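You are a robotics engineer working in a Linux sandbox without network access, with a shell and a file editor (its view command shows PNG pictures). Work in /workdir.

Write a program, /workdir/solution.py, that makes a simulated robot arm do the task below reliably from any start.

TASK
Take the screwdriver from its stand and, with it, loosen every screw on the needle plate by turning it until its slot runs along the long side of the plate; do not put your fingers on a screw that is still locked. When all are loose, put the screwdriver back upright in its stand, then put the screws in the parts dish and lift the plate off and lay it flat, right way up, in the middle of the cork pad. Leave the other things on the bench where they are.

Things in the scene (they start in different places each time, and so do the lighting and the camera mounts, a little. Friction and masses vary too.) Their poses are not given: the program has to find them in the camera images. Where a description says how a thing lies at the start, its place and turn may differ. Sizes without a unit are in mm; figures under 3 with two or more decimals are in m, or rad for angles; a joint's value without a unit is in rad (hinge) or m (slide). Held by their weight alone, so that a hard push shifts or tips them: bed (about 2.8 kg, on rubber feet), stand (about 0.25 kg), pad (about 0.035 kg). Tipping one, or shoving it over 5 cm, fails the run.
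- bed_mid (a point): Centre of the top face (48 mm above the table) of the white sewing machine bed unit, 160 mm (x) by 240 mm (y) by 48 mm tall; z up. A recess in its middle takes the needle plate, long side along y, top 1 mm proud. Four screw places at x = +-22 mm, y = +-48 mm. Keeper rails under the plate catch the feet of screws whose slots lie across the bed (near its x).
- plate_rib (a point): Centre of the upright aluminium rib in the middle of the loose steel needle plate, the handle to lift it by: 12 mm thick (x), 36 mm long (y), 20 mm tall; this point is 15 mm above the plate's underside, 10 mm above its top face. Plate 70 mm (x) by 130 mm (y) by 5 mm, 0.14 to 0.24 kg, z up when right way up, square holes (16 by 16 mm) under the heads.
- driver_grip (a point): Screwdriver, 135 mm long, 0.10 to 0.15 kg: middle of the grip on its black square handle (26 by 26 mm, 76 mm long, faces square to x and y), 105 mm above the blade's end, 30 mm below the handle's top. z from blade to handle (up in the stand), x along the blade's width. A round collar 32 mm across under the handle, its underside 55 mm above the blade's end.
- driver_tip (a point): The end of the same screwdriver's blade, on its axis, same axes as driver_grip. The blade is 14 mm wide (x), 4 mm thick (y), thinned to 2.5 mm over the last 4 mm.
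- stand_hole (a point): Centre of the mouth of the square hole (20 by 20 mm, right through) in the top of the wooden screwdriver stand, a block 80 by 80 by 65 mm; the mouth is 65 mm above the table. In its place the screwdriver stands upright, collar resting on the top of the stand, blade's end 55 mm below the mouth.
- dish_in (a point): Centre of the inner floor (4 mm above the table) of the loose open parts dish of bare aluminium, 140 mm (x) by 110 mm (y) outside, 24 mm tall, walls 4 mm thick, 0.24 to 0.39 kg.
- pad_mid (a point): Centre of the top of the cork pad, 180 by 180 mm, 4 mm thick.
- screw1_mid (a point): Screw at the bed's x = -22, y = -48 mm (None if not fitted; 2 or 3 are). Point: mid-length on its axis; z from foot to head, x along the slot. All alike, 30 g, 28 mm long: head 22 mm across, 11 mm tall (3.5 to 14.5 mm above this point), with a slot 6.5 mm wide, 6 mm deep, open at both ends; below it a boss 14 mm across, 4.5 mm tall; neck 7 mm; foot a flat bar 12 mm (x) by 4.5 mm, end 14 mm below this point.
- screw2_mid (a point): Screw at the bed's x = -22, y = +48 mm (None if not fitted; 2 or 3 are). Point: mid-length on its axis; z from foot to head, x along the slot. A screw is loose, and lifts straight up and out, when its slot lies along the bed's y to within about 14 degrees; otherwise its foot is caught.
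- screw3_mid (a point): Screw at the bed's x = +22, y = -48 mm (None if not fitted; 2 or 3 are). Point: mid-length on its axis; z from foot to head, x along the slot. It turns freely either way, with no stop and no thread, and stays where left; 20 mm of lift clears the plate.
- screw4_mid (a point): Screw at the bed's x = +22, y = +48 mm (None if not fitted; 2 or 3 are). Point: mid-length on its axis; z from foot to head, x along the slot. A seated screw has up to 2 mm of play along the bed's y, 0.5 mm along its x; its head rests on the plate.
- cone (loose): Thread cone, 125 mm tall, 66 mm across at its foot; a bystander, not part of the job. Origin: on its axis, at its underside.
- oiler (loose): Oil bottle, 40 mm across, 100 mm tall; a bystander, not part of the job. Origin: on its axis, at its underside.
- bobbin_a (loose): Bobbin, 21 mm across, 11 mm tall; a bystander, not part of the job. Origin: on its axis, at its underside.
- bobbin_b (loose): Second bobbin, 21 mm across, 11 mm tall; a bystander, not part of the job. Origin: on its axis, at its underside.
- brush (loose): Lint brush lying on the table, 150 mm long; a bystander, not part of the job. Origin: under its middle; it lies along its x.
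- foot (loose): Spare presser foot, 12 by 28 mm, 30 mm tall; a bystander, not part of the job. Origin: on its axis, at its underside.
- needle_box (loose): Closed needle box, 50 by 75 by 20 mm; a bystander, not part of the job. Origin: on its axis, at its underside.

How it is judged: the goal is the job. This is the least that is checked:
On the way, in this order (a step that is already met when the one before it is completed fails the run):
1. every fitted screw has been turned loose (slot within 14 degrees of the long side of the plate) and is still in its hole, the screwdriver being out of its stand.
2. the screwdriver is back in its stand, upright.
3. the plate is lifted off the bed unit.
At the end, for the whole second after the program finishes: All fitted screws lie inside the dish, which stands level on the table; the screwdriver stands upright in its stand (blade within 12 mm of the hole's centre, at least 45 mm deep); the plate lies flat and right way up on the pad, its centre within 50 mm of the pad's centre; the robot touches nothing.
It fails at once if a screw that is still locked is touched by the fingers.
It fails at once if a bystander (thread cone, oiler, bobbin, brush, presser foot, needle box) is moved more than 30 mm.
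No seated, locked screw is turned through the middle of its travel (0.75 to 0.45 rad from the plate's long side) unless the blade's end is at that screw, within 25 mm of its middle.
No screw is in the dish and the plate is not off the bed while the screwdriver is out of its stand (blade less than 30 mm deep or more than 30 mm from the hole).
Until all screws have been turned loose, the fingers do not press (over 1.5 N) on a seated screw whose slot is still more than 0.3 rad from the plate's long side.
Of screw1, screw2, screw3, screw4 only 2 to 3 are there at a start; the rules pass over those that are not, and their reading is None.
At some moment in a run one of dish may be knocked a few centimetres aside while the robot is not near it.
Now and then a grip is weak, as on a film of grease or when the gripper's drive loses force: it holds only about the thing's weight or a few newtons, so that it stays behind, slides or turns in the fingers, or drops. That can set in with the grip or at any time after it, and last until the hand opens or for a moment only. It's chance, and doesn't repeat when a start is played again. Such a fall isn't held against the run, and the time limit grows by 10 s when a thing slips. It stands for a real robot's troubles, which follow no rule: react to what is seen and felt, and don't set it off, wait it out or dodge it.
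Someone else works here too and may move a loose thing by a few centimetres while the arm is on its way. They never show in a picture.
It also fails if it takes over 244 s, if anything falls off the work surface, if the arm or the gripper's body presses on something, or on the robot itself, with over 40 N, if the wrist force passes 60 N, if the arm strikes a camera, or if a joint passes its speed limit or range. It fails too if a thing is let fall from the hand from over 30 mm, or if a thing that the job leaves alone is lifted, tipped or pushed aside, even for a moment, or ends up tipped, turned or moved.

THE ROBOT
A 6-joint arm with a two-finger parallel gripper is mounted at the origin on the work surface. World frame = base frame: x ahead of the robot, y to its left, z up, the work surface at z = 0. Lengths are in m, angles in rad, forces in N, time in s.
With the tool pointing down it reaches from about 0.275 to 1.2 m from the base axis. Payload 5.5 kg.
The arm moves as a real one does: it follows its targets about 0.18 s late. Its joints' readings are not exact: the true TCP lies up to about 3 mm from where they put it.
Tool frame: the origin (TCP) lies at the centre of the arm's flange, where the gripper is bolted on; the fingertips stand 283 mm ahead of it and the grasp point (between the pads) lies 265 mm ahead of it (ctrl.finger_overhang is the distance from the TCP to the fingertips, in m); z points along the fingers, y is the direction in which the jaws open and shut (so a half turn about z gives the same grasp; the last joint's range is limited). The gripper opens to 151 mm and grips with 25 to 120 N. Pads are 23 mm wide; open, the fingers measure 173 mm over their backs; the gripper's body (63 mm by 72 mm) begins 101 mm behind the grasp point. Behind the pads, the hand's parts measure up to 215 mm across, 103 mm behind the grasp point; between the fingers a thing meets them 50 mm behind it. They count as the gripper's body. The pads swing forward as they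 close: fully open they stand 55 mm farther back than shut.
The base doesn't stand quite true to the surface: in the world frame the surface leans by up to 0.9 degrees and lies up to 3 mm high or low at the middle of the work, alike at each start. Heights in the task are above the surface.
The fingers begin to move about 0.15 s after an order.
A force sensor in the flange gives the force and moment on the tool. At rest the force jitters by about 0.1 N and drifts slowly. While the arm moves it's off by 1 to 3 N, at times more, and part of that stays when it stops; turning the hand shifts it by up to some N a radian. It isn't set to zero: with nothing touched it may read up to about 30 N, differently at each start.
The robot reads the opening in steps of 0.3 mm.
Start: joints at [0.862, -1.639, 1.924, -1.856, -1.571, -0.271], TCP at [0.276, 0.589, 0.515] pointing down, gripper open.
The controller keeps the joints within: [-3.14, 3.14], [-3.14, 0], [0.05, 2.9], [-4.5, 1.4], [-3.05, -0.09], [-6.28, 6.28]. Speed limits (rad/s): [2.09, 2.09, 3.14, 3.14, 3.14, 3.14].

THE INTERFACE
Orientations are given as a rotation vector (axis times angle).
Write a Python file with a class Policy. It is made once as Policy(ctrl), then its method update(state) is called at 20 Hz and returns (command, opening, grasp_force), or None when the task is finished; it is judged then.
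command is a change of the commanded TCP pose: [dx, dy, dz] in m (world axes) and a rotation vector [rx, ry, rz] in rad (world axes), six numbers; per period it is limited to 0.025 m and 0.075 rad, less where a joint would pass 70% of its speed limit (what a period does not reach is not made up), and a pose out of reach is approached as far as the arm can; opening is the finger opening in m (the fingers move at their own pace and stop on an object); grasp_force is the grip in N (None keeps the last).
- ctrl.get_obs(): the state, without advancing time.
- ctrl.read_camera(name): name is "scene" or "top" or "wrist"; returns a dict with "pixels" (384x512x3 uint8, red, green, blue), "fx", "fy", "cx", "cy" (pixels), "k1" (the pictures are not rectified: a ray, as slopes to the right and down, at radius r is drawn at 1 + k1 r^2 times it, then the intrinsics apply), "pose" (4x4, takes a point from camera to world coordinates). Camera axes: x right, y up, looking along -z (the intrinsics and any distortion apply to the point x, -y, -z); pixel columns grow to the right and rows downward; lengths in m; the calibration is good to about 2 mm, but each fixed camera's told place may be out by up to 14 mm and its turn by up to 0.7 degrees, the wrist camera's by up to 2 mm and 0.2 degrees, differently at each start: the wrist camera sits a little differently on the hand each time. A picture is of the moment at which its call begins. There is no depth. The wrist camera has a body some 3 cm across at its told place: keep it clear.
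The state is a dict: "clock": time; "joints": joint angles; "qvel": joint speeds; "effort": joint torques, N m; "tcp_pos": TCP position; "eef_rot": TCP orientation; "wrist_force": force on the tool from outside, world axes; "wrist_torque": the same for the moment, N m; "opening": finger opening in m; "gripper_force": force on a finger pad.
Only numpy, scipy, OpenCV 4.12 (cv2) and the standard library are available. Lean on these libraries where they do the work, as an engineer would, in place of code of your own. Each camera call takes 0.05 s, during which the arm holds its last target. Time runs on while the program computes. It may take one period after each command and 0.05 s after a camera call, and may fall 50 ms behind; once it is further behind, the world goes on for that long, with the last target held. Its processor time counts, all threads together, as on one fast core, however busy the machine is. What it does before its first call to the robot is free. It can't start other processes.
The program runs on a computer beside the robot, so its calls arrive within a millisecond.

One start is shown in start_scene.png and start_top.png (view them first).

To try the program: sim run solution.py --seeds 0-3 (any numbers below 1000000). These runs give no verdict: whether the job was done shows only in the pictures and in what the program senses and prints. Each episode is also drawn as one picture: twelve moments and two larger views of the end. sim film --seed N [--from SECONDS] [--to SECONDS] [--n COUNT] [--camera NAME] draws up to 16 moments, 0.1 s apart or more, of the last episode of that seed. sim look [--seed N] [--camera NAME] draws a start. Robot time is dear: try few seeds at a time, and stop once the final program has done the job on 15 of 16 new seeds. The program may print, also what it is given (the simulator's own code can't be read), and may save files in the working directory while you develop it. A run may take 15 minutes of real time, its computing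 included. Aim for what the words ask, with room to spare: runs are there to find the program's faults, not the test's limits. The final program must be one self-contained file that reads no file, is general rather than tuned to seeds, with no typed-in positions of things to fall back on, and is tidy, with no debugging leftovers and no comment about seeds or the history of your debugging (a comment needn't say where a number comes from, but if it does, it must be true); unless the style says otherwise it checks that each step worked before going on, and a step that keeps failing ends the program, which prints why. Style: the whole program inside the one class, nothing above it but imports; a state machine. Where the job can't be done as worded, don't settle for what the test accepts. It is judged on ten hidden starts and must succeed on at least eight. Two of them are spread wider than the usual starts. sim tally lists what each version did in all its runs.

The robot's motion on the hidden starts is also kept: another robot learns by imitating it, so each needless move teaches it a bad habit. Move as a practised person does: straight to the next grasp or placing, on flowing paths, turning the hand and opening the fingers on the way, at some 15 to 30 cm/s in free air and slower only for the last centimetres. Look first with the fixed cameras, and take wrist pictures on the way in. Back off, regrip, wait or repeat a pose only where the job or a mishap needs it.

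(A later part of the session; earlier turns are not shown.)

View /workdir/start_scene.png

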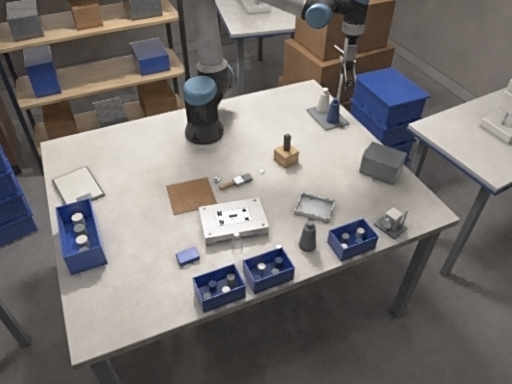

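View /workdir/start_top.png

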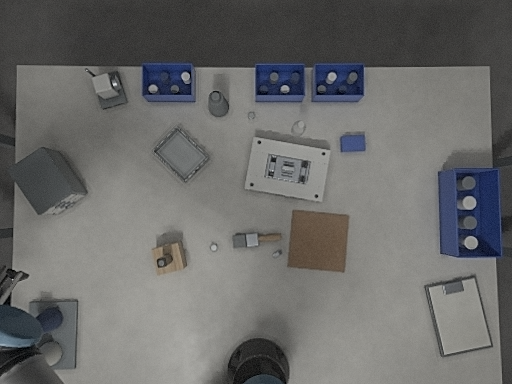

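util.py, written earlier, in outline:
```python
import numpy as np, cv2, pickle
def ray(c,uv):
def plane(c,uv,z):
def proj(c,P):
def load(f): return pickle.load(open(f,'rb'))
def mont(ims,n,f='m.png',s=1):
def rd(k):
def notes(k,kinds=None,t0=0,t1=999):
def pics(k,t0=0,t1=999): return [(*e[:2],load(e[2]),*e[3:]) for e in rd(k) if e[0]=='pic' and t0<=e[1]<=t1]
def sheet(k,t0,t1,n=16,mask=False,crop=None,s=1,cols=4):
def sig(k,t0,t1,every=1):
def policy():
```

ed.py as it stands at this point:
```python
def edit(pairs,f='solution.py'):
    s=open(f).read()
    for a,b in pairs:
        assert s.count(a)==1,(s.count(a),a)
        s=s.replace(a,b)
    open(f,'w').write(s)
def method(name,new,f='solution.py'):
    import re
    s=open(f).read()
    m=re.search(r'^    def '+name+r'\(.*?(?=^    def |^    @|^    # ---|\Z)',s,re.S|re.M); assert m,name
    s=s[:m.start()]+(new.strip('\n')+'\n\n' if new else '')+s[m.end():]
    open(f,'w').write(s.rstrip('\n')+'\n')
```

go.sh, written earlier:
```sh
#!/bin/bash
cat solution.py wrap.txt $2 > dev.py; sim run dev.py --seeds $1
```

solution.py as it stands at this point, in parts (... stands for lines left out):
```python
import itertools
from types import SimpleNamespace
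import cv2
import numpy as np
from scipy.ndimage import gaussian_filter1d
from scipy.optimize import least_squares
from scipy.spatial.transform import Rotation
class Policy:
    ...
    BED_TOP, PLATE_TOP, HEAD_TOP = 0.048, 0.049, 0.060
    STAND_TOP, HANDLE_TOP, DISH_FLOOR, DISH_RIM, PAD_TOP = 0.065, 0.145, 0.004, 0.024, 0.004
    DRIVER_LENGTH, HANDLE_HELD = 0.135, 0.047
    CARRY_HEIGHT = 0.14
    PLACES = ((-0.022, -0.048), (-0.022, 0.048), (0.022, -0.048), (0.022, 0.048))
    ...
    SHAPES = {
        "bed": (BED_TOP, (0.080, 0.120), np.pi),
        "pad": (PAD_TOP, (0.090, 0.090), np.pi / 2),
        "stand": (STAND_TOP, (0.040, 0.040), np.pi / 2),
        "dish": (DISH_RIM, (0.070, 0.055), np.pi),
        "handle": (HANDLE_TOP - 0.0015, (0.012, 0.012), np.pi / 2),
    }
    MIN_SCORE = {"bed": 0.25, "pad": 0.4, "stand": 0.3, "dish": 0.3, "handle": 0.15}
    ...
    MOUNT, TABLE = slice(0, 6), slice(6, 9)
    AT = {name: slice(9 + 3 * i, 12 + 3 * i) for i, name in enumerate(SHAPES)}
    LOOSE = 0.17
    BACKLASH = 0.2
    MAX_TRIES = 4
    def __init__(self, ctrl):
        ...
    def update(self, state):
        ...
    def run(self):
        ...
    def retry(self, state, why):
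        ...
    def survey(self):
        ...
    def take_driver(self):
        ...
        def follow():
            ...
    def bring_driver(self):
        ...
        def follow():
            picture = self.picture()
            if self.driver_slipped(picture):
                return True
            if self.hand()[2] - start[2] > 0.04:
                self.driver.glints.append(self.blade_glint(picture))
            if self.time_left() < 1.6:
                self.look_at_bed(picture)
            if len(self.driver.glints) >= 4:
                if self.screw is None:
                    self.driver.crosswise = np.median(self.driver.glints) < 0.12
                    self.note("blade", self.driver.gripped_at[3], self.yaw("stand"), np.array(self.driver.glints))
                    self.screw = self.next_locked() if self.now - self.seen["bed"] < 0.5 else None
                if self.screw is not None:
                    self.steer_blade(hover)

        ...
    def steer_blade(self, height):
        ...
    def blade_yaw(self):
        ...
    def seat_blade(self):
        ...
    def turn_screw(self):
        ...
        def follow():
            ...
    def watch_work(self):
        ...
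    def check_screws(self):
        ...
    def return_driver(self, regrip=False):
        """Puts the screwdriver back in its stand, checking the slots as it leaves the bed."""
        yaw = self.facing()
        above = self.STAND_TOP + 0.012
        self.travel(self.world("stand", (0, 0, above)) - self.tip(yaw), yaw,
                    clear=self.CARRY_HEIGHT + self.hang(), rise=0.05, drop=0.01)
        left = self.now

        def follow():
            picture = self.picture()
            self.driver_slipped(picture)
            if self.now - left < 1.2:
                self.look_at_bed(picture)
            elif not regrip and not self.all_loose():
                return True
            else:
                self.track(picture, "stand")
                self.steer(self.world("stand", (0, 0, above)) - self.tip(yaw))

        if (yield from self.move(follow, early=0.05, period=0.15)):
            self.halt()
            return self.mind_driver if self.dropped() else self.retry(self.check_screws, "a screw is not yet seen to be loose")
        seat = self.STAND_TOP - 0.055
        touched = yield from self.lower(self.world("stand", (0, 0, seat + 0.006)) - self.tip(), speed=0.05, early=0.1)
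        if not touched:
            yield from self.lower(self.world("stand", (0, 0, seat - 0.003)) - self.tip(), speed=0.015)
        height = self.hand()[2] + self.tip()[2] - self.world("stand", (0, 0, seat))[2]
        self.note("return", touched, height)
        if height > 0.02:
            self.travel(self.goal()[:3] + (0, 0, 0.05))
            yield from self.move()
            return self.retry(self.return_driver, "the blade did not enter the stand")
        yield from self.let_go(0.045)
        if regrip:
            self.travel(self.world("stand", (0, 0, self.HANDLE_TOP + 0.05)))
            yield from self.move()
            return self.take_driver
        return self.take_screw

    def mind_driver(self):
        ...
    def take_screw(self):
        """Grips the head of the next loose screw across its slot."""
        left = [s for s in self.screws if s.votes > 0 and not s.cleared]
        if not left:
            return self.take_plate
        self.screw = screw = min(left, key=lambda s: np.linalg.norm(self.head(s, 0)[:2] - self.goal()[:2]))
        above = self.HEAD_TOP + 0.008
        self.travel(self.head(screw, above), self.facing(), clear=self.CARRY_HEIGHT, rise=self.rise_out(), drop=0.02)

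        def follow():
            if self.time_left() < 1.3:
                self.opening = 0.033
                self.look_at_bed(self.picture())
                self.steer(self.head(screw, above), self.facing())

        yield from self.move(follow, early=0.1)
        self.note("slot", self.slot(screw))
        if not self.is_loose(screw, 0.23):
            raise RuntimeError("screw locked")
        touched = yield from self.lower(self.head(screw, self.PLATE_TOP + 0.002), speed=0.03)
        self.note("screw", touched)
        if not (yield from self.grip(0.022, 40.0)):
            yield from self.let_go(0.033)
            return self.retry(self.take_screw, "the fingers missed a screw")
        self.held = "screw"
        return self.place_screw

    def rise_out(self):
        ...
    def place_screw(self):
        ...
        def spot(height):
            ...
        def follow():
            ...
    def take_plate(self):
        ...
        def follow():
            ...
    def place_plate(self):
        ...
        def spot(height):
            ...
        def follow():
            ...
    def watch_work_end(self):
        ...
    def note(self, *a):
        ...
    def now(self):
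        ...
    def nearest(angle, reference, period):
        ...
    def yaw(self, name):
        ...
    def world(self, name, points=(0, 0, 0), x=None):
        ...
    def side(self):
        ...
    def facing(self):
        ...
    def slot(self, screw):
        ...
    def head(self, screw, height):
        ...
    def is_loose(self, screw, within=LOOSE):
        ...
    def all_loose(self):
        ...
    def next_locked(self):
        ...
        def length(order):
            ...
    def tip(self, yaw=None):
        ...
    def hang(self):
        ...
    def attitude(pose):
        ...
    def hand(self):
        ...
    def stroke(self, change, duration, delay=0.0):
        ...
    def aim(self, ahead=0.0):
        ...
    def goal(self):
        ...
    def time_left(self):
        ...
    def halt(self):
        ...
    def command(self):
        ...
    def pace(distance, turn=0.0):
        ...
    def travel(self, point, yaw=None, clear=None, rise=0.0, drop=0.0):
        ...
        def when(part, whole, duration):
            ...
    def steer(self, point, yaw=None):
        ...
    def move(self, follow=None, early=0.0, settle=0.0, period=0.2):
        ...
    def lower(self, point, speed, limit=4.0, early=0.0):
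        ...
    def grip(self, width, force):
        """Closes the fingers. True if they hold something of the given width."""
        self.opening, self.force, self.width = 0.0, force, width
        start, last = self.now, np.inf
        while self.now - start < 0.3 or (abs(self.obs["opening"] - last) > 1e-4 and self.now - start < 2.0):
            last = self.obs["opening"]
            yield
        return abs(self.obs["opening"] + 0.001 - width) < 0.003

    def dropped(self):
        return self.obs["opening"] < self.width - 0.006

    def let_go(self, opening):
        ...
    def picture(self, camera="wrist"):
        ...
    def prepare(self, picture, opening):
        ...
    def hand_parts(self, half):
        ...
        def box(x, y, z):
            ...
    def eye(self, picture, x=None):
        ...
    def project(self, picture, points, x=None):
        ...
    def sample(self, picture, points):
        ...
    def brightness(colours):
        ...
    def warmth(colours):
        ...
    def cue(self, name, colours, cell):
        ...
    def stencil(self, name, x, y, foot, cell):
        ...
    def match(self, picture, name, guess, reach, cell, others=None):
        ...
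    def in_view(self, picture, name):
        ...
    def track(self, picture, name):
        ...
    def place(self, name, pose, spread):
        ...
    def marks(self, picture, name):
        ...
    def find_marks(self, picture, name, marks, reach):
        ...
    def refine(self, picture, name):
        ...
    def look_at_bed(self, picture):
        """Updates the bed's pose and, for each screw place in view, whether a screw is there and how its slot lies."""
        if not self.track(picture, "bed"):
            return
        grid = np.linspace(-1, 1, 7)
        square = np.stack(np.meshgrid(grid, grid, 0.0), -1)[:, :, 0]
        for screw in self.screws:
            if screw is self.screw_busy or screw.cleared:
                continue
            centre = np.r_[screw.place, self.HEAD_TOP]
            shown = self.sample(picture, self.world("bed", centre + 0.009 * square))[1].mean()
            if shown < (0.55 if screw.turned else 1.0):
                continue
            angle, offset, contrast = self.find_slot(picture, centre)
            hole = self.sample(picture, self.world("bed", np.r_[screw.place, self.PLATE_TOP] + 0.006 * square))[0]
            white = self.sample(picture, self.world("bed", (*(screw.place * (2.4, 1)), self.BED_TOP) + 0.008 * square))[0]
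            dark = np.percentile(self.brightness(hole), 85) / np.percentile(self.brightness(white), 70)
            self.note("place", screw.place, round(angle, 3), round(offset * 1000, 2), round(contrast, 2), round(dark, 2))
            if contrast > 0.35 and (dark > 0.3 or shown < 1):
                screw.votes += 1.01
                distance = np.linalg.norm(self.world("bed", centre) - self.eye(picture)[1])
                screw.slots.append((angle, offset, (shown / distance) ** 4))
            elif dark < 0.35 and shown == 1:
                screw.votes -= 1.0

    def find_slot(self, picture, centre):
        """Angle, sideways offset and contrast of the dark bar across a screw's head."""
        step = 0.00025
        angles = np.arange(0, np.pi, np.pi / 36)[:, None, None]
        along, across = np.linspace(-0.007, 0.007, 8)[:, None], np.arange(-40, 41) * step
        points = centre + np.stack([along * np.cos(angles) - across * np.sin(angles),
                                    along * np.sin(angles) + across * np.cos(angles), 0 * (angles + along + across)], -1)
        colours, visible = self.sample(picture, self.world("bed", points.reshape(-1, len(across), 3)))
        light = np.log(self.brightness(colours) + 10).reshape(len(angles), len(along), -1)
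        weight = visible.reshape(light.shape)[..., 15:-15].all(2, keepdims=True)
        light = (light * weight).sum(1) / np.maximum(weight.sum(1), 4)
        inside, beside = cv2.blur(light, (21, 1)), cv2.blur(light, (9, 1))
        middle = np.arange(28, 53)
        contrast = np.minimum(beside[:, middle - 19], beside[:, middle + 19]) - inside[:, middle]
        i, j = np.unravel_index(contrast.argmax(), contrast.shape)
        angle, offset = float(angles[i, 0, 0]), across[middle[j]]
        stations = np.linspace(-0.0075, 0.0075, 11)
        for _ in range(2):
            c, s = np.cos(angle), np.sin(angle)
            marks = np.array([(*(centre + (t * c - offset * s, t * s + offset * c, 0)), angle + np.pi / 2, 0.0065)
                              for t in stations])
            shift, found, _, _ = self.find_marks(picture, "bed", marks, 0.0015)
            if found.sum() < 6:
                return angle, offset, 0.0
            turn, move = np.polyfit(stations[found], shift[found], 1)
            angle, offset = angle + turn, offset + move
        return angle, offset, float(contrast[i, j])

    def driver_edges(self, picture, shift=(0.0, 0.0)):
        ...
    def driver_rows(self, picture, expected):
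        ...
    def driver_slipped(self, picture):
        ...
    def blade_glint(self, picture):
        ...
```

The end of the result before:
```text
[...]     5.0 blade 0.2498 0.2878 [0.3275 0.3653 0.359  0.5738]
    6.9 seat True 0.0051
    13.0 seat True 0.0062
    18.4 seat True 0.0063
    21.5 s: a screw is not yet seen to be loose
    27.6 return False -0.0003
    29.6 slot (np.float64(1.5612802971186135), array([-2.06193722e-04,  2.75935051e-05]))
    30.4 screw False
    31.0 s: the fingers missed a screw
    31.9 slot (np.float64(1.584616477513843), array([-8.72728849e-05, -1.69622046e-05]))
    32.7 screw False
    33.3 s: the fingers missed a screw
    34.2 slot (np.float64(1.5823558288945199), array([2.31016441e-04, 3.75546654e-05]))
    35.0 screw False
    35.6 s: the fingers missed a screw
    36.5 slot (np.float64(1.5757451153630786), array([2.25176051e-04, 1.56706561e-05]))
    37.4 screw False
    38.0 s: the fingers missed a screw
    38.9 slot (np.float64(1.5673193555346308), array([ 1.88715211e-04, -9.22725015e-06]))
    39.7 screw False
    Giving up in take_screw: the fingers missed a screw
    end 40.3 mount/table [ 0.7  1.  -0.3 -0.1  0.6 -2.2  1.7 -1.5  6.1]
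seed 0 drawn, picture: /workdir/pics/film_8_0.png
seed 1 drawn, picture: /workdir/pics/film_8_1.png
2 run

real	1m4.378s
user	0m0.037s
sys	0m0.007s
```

```bash
cd /workdir; python3 -c "
from util import *
sig(1,25.6,27.8,2);notes(1,['place','refine'],16.8,18.2);notes(2,['place','refine','match'],20.3,21.8);notes(1,['match','refine'],0,4);sheet(1,17,27,20,True,cols=5,s=2,crop=(156,60,356,240))"
```

View /workdir/m.png

```text
25.63 take_screw aim [649.8  27.7  94.9  76.3] err [ 1.1 26.5 43.3 -0. ] F [  3.9  11.5 -18. ] op 32.9 gf 0.0 cpu 0
25.78 take_screw aim [649.7  27.5  73.2  76.3] err [ 0.6  8.3 37.5 -0. ] F [  3.6  12.  -20.1] op 32.9 gf 0.0 cpu 0
25.88 take_screw aim [649.6  27.6  67.3  76.3] err [ 0.6  3.  26.2 -0. ] F [  4.2  11.7 -20.2] op 32.9 gf 0.0 cpu 0
25.98 take_screw aim [649.6  27.6  63.9  76.3] err [ 0.2  1.  15.6 -0. ] F [  3.6  12.4 -20.1] op 32.9 gf 0.0 cpu 0
26.08 take_screw aim [649.6  27.6  60.5  76.3] err [-0.1  0.3 10.4 -0. ] F [  3.7  12.  -19.6] op 32.9 gf 0.0 cpu 0
26.18 take_screw aim [649.6  27.6  57.1  76.3] err [-0.1  0.1  8.5 -0. ] F [  3.8  12.  -20.1] op 32.9 gf 0.0 cpu 1
26.28 take_screw aim [649.6  27.6  53.7  76.3] err [-0.   0.   7.9 -0. ] F [  3.8  12.6 -19.9] op 32.9 gf 0.0 cpu 0
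26.38 take_screw aim [649.6  27.6  52.   76.3] err [ 0.   0.   5.9 -0. ] F [  3.7  11.4 -19.9] op 32.9 gf 0.0 cpu 0
26.48 take_screw aim [649.6  27.6  52.   76.3] err [-0.   0.   2.8 -0. ] F [  4.   12.  -19.7] op 32.9 gf 0.0 cpu 0
26.58 take_screw aim [649.6  27.6  52.   76.3] err [-0.1  0.   1.1 -0. ] F [  3.7  12.1 -19.8] op 32.9 gf 0.0 cpu 0
26.68 take_screw aim [649.6  27.6  52.   76.3] err [-0.   0.   0.4 -0. ] F [  3.7  12.3 -19.9] op 32.9 gf 0.0 cpu 0
26.78 take_screw aim [649.6  27.6  52.   76.3] err [-0.   0.   0.1 -0. ] F [  4.1  11.7 -19.7] op 32.9 gf 0.0 cpu 0
26.88 take_screw aim [649.6  27.6  52.   76.3] err [ 0.  -0.   0.1 -0. ] F [  1.8  12.4 -10.3] op 19.1 gf 19.1 cpu 0
26.98 take_screw aim [649.6  27.6  52.   76.3] err [ 0.3 -0.1  0.5  0. ] F [ -0.4  12.7 -10. ] op 16.2 gf 39.8 cpu 1
27.08 take_screw aim [649.6  27.6  52.   76.3] err [ 0.3 -0.1  0.5  0. ] F [ -0.3  12.7 -10.1] op 16.2 gf 39.8 cpu 0
27.18 take_screw aim [649.6  27.6  52.   76.3] err [ 0.3 -0.1  0.5  0. ] F [ -0.1  12.7 -10.1] op 16.2 gf 39.8 cpu 0
27.28 take_screw aim [649.6  27.6  56.8  76.3] err [-0.   0.  -4.8 -0. ] F [  4.   12.3 -20. ] op 30.6 gf 0.0 cpu 15
27.43 take_screw aim [649.6  27.6  70.2  76.3] err [ -0.2   0.  -17.4  -0. ] F [  4.2  12.2 -20.7] op 32.9 gf 0.0 cpu 0
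27.58 take_screw aim [649.7  27.5  99.5  76.3] err [ -0.2   0.1 -37.2  -0. ] F [  4.4  12.6 -21. ] op 32.9 gf 0.0 cpu 0
27.68 take_screw aim [649.8  27.4 118.3  76.3] err [ -0.1   0.1 -33.   -0. ] F [  3.5  11.9 -22.2] op 32.9 gf 0.0 cpu 18
16.98 refine bed 25 25 25 0.02 0.2
16.98 place [-0.022 -0.048] 2.269 -2.0 0.0 0.17
16.98 place [-0.022  0.048] 2.096 0.34 0.51 0.19
16.98 place [0.022 0.048] 1.569 0.18 1.47 0.7
17.13 refine bed 27 27 27 0.03 0.2
17.13 place [-0.022 -0.048] 2.354 -2.71 0.49 0.21
17.13 place [-0.022  0.048] 2.318 0.05 0.51 0.2
17.13 place [0.022 0.048] 1.572 0.07 1.4 0.75
17.28 refine bed 31 31 31 0.04 0.8
17.28 place [-0.022 -0.048] 2.356 -2.0 0.0 0.17
17.28 place [-0.022  0.048] 2.356 0.5 0.0 0.2
17.28 place [0.022 0.048] 1.567 0.05 1.41 0.7
17.43 refine bed 32 32 32 0.1 1.8
17.43 place [-0.022 -0.048] 2.356 -2.0 0.0 0.19
17.43 place [-0.022  0.048] 2.295 -0.19 0.0 0.21
17.43 place [0.022 0.048] 1.564 0.05 1.45 0.7
17.58 refine bed 30 30 30 0.06 1.1
17.58 place [-0.022 -0.048] 2.443 -2.0 0.0 0.22
17.58 place [-0.022  0.048] 2.298 -0.37 0.54 0.2
17.58 place [0.022 0.048] 1.574 0.06 1.35 0.65
17.73 refine bed 26 26 26 0.09 1.2
17.73 place [-0.022  0.048] 2.257 -0.76 0.0 0.22
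17.73 place [0.022 0.048] 1.562 0.04 1.23 0.66
17.88 refine bed 20 20 20 0.14 1.9
17.88 place [-0.022  0.048] 2.271 -1.7 0.49 0.18
17.88 place [0.022 0.048] 1.546 0.05 0.99 0.63
18.18 refine bed 12 11 11 0.11 2.4
18.18 place [ 0.022 -0.048] 1.508 0.85 0.65 1.01
20.32 refine bed 16 16 16 0.11 0.8
20.32 place [-0.022  0.048] 1.565 0.33 0.65 0.63
20.47 refine bed 16 16 16 0.08 0.7
20.47 place [-0.022  0.048] 1.555 0.36 0.65 0.65
20.62 refine bed 16 16 16 0.07 0.6
20.62 place [-0.022  0.048] 1.574 0.19 0.66 0.65
20.77 refine bed 17 17 17 0.1 1.0
20.77 place [-0.022  0.048] 1.56 0.09 0.62 0.64
20.92 refine bed 18 18 18 0.09 1.7
20.92 place [-0.022  0.048] 1.557 -0.09 0.56 0.62
20.92 place [0.022 0.048] 1.658 -0.25 0.0 0.64
21.07 refine bed 22 22 22 0.1 1.9
21.07 place [-0.022  0.048] 1.564 -0.08 0.56 0.62
21.07 place [0.022 0.048] 1.745 -1.25 0.0 0.64
21.22 refine bed 15 15 15 0.14 2.2
21.22 place [-0.022  0.048] 1.555 -0.25 0.7 0.59
21.37 match bed 0.27 [0. 0. 0.]
21.67 match bed 0.1 [0.006  0.006  0.0624]
2.33 match stand 0.75 [-0.003  0.     0.   ]
2.58 match stand 0.75 [-0.006  0.     0.   ]
2.58 refine stand 24 12 12 0.14 1.6
2.83 match stand 0.8 [-0.009  0.     0.   ]
2.83 refine stand 24 23 23 0.11 3.6
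2.83 match handle 0.43 [0.0007 0.     0.5062]
2.83 refine handle 24 24 24 0.38 9.5
3.08 refine stand 24 24 22 0.15 7.1
3.08 refine handle 24 24 24 0.27 8.3
3.33 refine stand 22 15 15 0.19 4.2
3.33 refine handle 24 24 20 0.25 9.2
3.58 refine stand 22 16 15 0.2 3.2
3.58 refine handle 24 24 24 0.27 8.0
```

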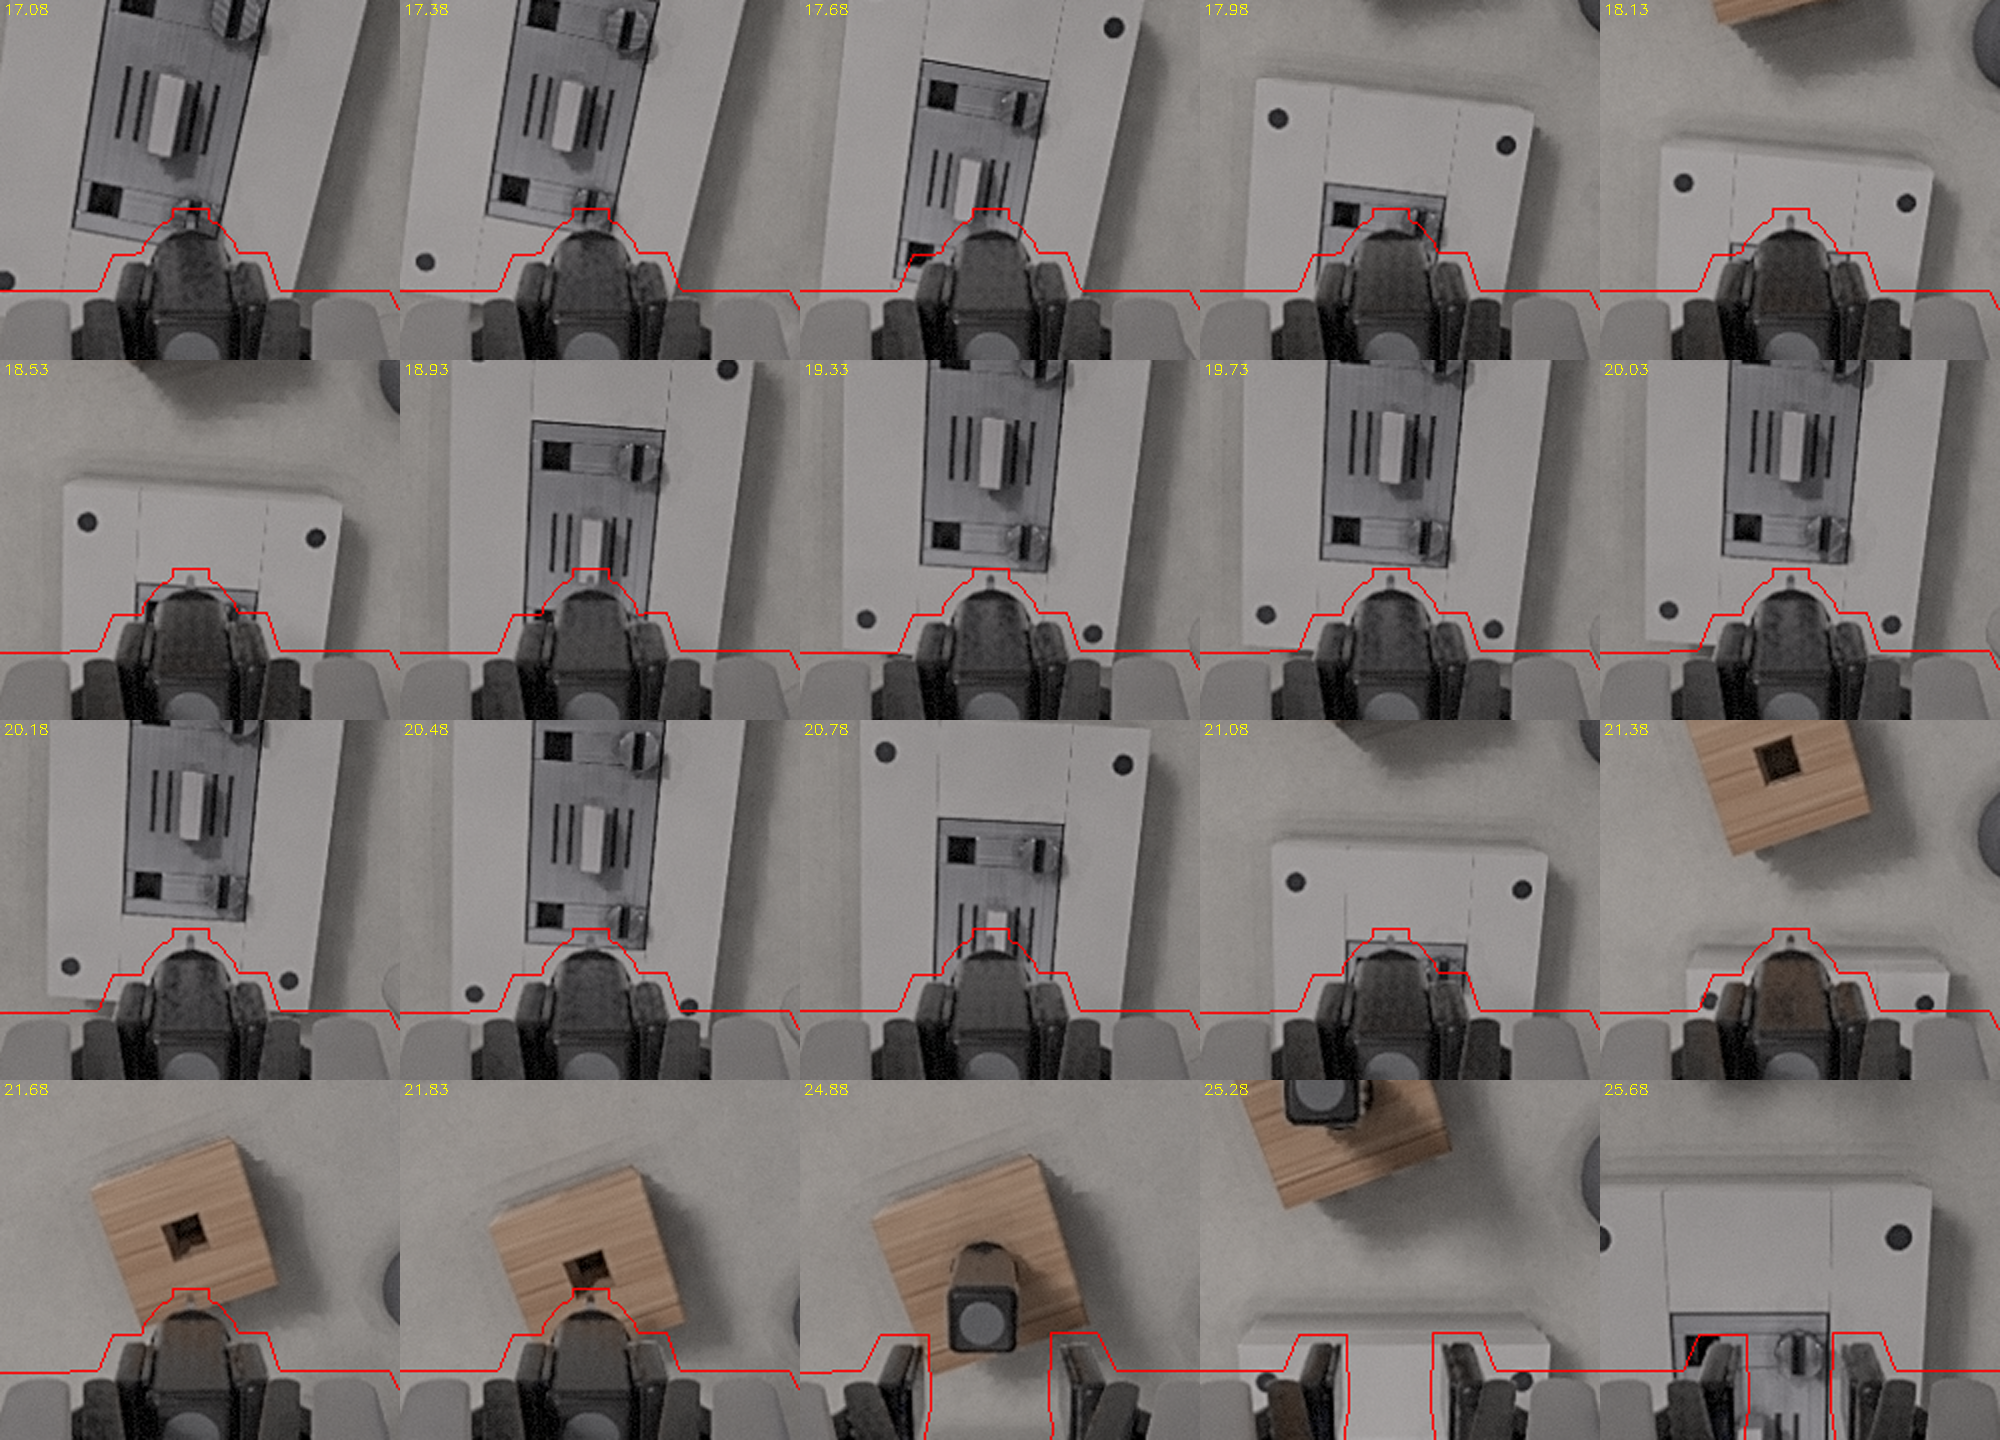

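```bash
cd /workdir; python3 - <<'E'
from ed import *
edit([
('''            shown = self.sample(picture, self.world("bed", centre + 0.009 * square))[1].mean()
            if shown < (0.55 if screw.turned else 1.0):
''','''            if not self.sample(picture, self.world("bed", centre + 0.009 * square))[1].all():
'''),
('(dark > 0.3 or shown < 1)','dark > 0.3'),('(shown / distance) ** 4','distance ** -4'),(' and shown == 1:',':'),
('''        colours, visible = self.sample(picture, self.world("bed", points.reshape(-1, len(across), 3)))
        light = np.log(self.brightness(colours) + 10).reshape(len(angles), len(along), -1)
        weight = visible.reshape(light.shape)[..., 15:-15].all(2, keepdims=True)
        light = (light * weight).sum(1) / np.maximum(weight.sum(1), 4)
''','''        colours = self.sample(picture, self.world("bed", points.reshape(-1, len(across), 3)))[0]
        light = np.log(self.brightness(colours) + 10).reshape(len(angles), len(along), -1).mean(1)
'''),
('rise=0.05, drop=0.01)\n        left','rise=0.015, drop=0.01)\n        left'),
('self.now - left < 1.2','self.now - left < 0.8'),
('elif not regrip and not self.all_loose():','elif not regrip and self.next_locked():'),
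('key=lambda s: np.linalg.norm(self.head(s, 0)[:2] - self.goal()[:2]))','key=lambda s: (bool(s.slots), np.linalg.norm(self.head(s, 0)[:2] - self.goal()[:2])))'),
('''        if not self.is_loose(screw, 0.23):''','''        if not self.all_loose():
            self.note("wait")
            yield from self.move(follow, settle=0.5)
        if not self.all_loose():'''),
('self.PLATE_TOP + 0.002), speed=0.03','self.PLATE_TOP + 0.003), speed=0.03'),
('self.grip(0.022, 40.0)','self.grip(0.022, 30.0)'),
('''        return abs(self.obs["opening"] + 0.001 - width) < 0.003''','''        self.note("grip", self.obs["opening"])
        return 0.55 * width < self.obs["opening"] < width + 0.002'''),
('self.obs["opening"] < self.width - 0.006','self.obs["opening"] < 0.55 * self.width'),
('''                    self.note("blade"''','''                    self.screw and 0
                    self.note("blade"'''),
])
edit([('                    self.screw and 0\n','')])
E
time ./go.sh 2-4
```

```text
seed 2: ran (70.76 s, 0.66 s of it while the program computed)
  peaks (forces smoothed over 0.04 s; joint_speed as a share of its limit): {'wrist_N': 14.78, 'joint_speed': 0.45}; upsets: ['dish was moved 19 mm at 3.4 s', 'dish knocked at 43.0 s']
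  printed:
    log 4
    4.3 grip 0.0244
    5.4 blade 0.2114 -0.2375 [0.6119 0.0102 0.2684 0.2064]
    5.5 blade 0.2114 -0.2375 [0.6119 0.0102 0.2684 0.2064 0.1959]
    5.7 blade 0.2114 -0.2375 [0.6119 0.0102 0.2684 0.2064 0.1959 0.1134]
    5.9 blade 0.2114 -0.2375 [0.6119 0.0102 0.2684 0.2064 0.1959 0.1134 0.1233]
    6.0 blade 0.2114 -0.2375 [0.6119 0.0102 0.2684 0.2064 0.1959 0.1134 0.1233 0.1144]
    6.2 blade 0.2114 -0.2377 [0.6119 0.0102 0.2684 0.2064 0.1959 0.1134 0.1233 0.1144 0.0937]
    8.6 seat True 0.0057
    14.4 seat True 0.0063
    22.2 seat True 0.0067
    26.8 seat True 0.0067
    33.7 return False -0.0001
    37.0 slot (np.float64(1.5712738282626701), array([-8.98670716e-04, -6.03445245e-06]))
    37.8 screw False
    38.1 grip 0.0173
    41.5 dish False 1.15
    44.0 slot (np.float64(1.5535215548945591), array([ 3.27119671e-04, -7.94739359e-05]))
    44.8 screw False
    45.1 grip 0.0173
    48.3 dish False 1.2
    50.8 slot (np.float64(1.6696974722219482), array([-0.00045405, -0.00063356]))
    51.6 screw False
    52.0 grip 0.0173
    55.5 dish False 1.3
    59.4 grip 0.0065
    59.7 s: the fingers missed the rib
    61.9 grip 0.0065
    62.1 s: the fingers missed the rib
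    64.3 grip 0.0065
    64.5 s: the fingers missed the rib
    66.7 grip 0.0065
    67.0 s: the fingers missed the rib
    69.2 grip 0.0065
    Giving up in take_plate: the fingers missed the rib
    end 69.5 mount/table [-0.8  1.6  0.6 -1.5  3.  -2.3 -0.2 -3.1  6. ]
seed 3: ran (59.03 s, 0.68 s of it while the program computed)
  peaks (forces smoothed over 0.04 s; joint_speed as a share of its limit): {'wrist_N': 22.2, 'joint_speed': 0.45}; upsets: ['dish was moved 25 mm at 2.9 s', 'dish knocked at 33.8 s']
  printed:
    log 5
    3.9 grip 0.0244
    5.0 blade 0.4068 0.1256 [0.7575 0.4545 0.1502 0.3569]
    6.9 seat True 0.0059
    12.5 seat True 0.0064
    18.5 seat True 0.0063
    24.6 return False -0.0003
    26.9 slot (np.float64(1.5623160925375417), array([-5.62529112e-04,  6.70850579e-05]))
    27.7 screw False
    28.1 grip 0.0171
    31.4 dish False 1.15
    33.7 slot (np.float64(1.674045522592684), array([-0.00047482, -0.00069187]))
    34.5 screw False
    34.8 grip 0.0173
    37.7 dish False 1.15
    39.9 slot (np.float64(1.564516140014824), array([-2.06994433e-04,  1.82809799e-05]))
    40.7 screw False
    41.1 grip 0.0162
    44.2 dish False 1.15
    47.7 grip 0.0065
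    48.0 s: the fingers missed the rib
    50.2 grip 0.0065
    50.4 s: the fingers missed the rib
    52.6 grip 0.0065
    52.9 s: the fingers missed the rib
    55.0 grip 0.0065
    55.3 s: the fingers missed the rib
    57.5 grip 0.0065
    Giving up in take_plate: the fingers missed the rib
    end 57.7 mount/table [-1.3  0.8 -0.3 -2.4 -1.1 -3.1  1.6 -2.2  7.8]
seed 4: ran (52.1 s, 0.7 s of it while the program computed)
  peaks (forces smoothed over 0.04 s; joint_speed as a share of its limit): {'wrist_N': 16.43, 'joint_speed': 0.43}
  printed:
    log 3
    7.3 grip 0.0244
    8.3 blade -0.1869 -0.157 [0.0874 0.2558 0.0364 0.1916]
    8.6 blade -0.1869 -0.157 [0.0874 0.2558 0.0364 0.1916 0.2892]
    8.7 blade -0.1869 -0.157 [0.0874 0.2558 0.0364 0.1916 0.2892 0.348 ]
    8.8 blade -0.1869 -0.157 [0.0874 0.2558 0.0364 0.1916 0.2892 0.348  0.4253]
    9.1 blade -0.1869 -0.157 [0.0874 0.2558 0.0364 0.1916 0.2892 0.348  0.4253 0.3983]
    9.2 blade -0.1869 -0.1573 [0.0874 0.2558 0.0364 0.1916 0.2892 0.348  0.4253 0.3983 0.3601]
    10.8 seat True 0.0019
    11.7 s: the blade did not enter the slot
    12.7 seat True 0.0026
    15.4 s: the blade did not enter the slot
    16.1 seat True -0.0024
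    16.9 s: the blade did not enter the slot
    17.6 seat True -0.0025
    20.4 s: the blade did not enter the slot
    21.4 seat True 0.0034
    27.5 seat True 0.0032
    34.6 return False -0.0001
    37.5 slot (np.float64(1.5640970338122786), array([-9.64221020e-04,  9.08394715e-05]))
    38.2 screw False
    38.6 grip 0.0179
    41.4 dish False 1.05
    43.4 slot (np.float64(1.563140012084908), array([-6.01956131e-04,  6.48120324e-05]))
    44.1 screw False
    44.5 grip 0.0179
    47.2 dish False 1.25
    50.6 grip 0.0068
    Giving up in place_plate: plate dropped
    end 50.8 mount/table [-0.4 -1.8 -0.4  4.4  2.1 -4.2 -0.5 -9.2 11.1]
seed 2 drawn, picture: /workdir/pics/film_11_2.png
seed 3 drawn, picture: /workdir/pics/film_11_3.png
seed 4 drawn, picture: /workdir/pics/film_11_4.png
3 run

real	2m21.290s
user	0m0.025s
sys	0m0.012s
```

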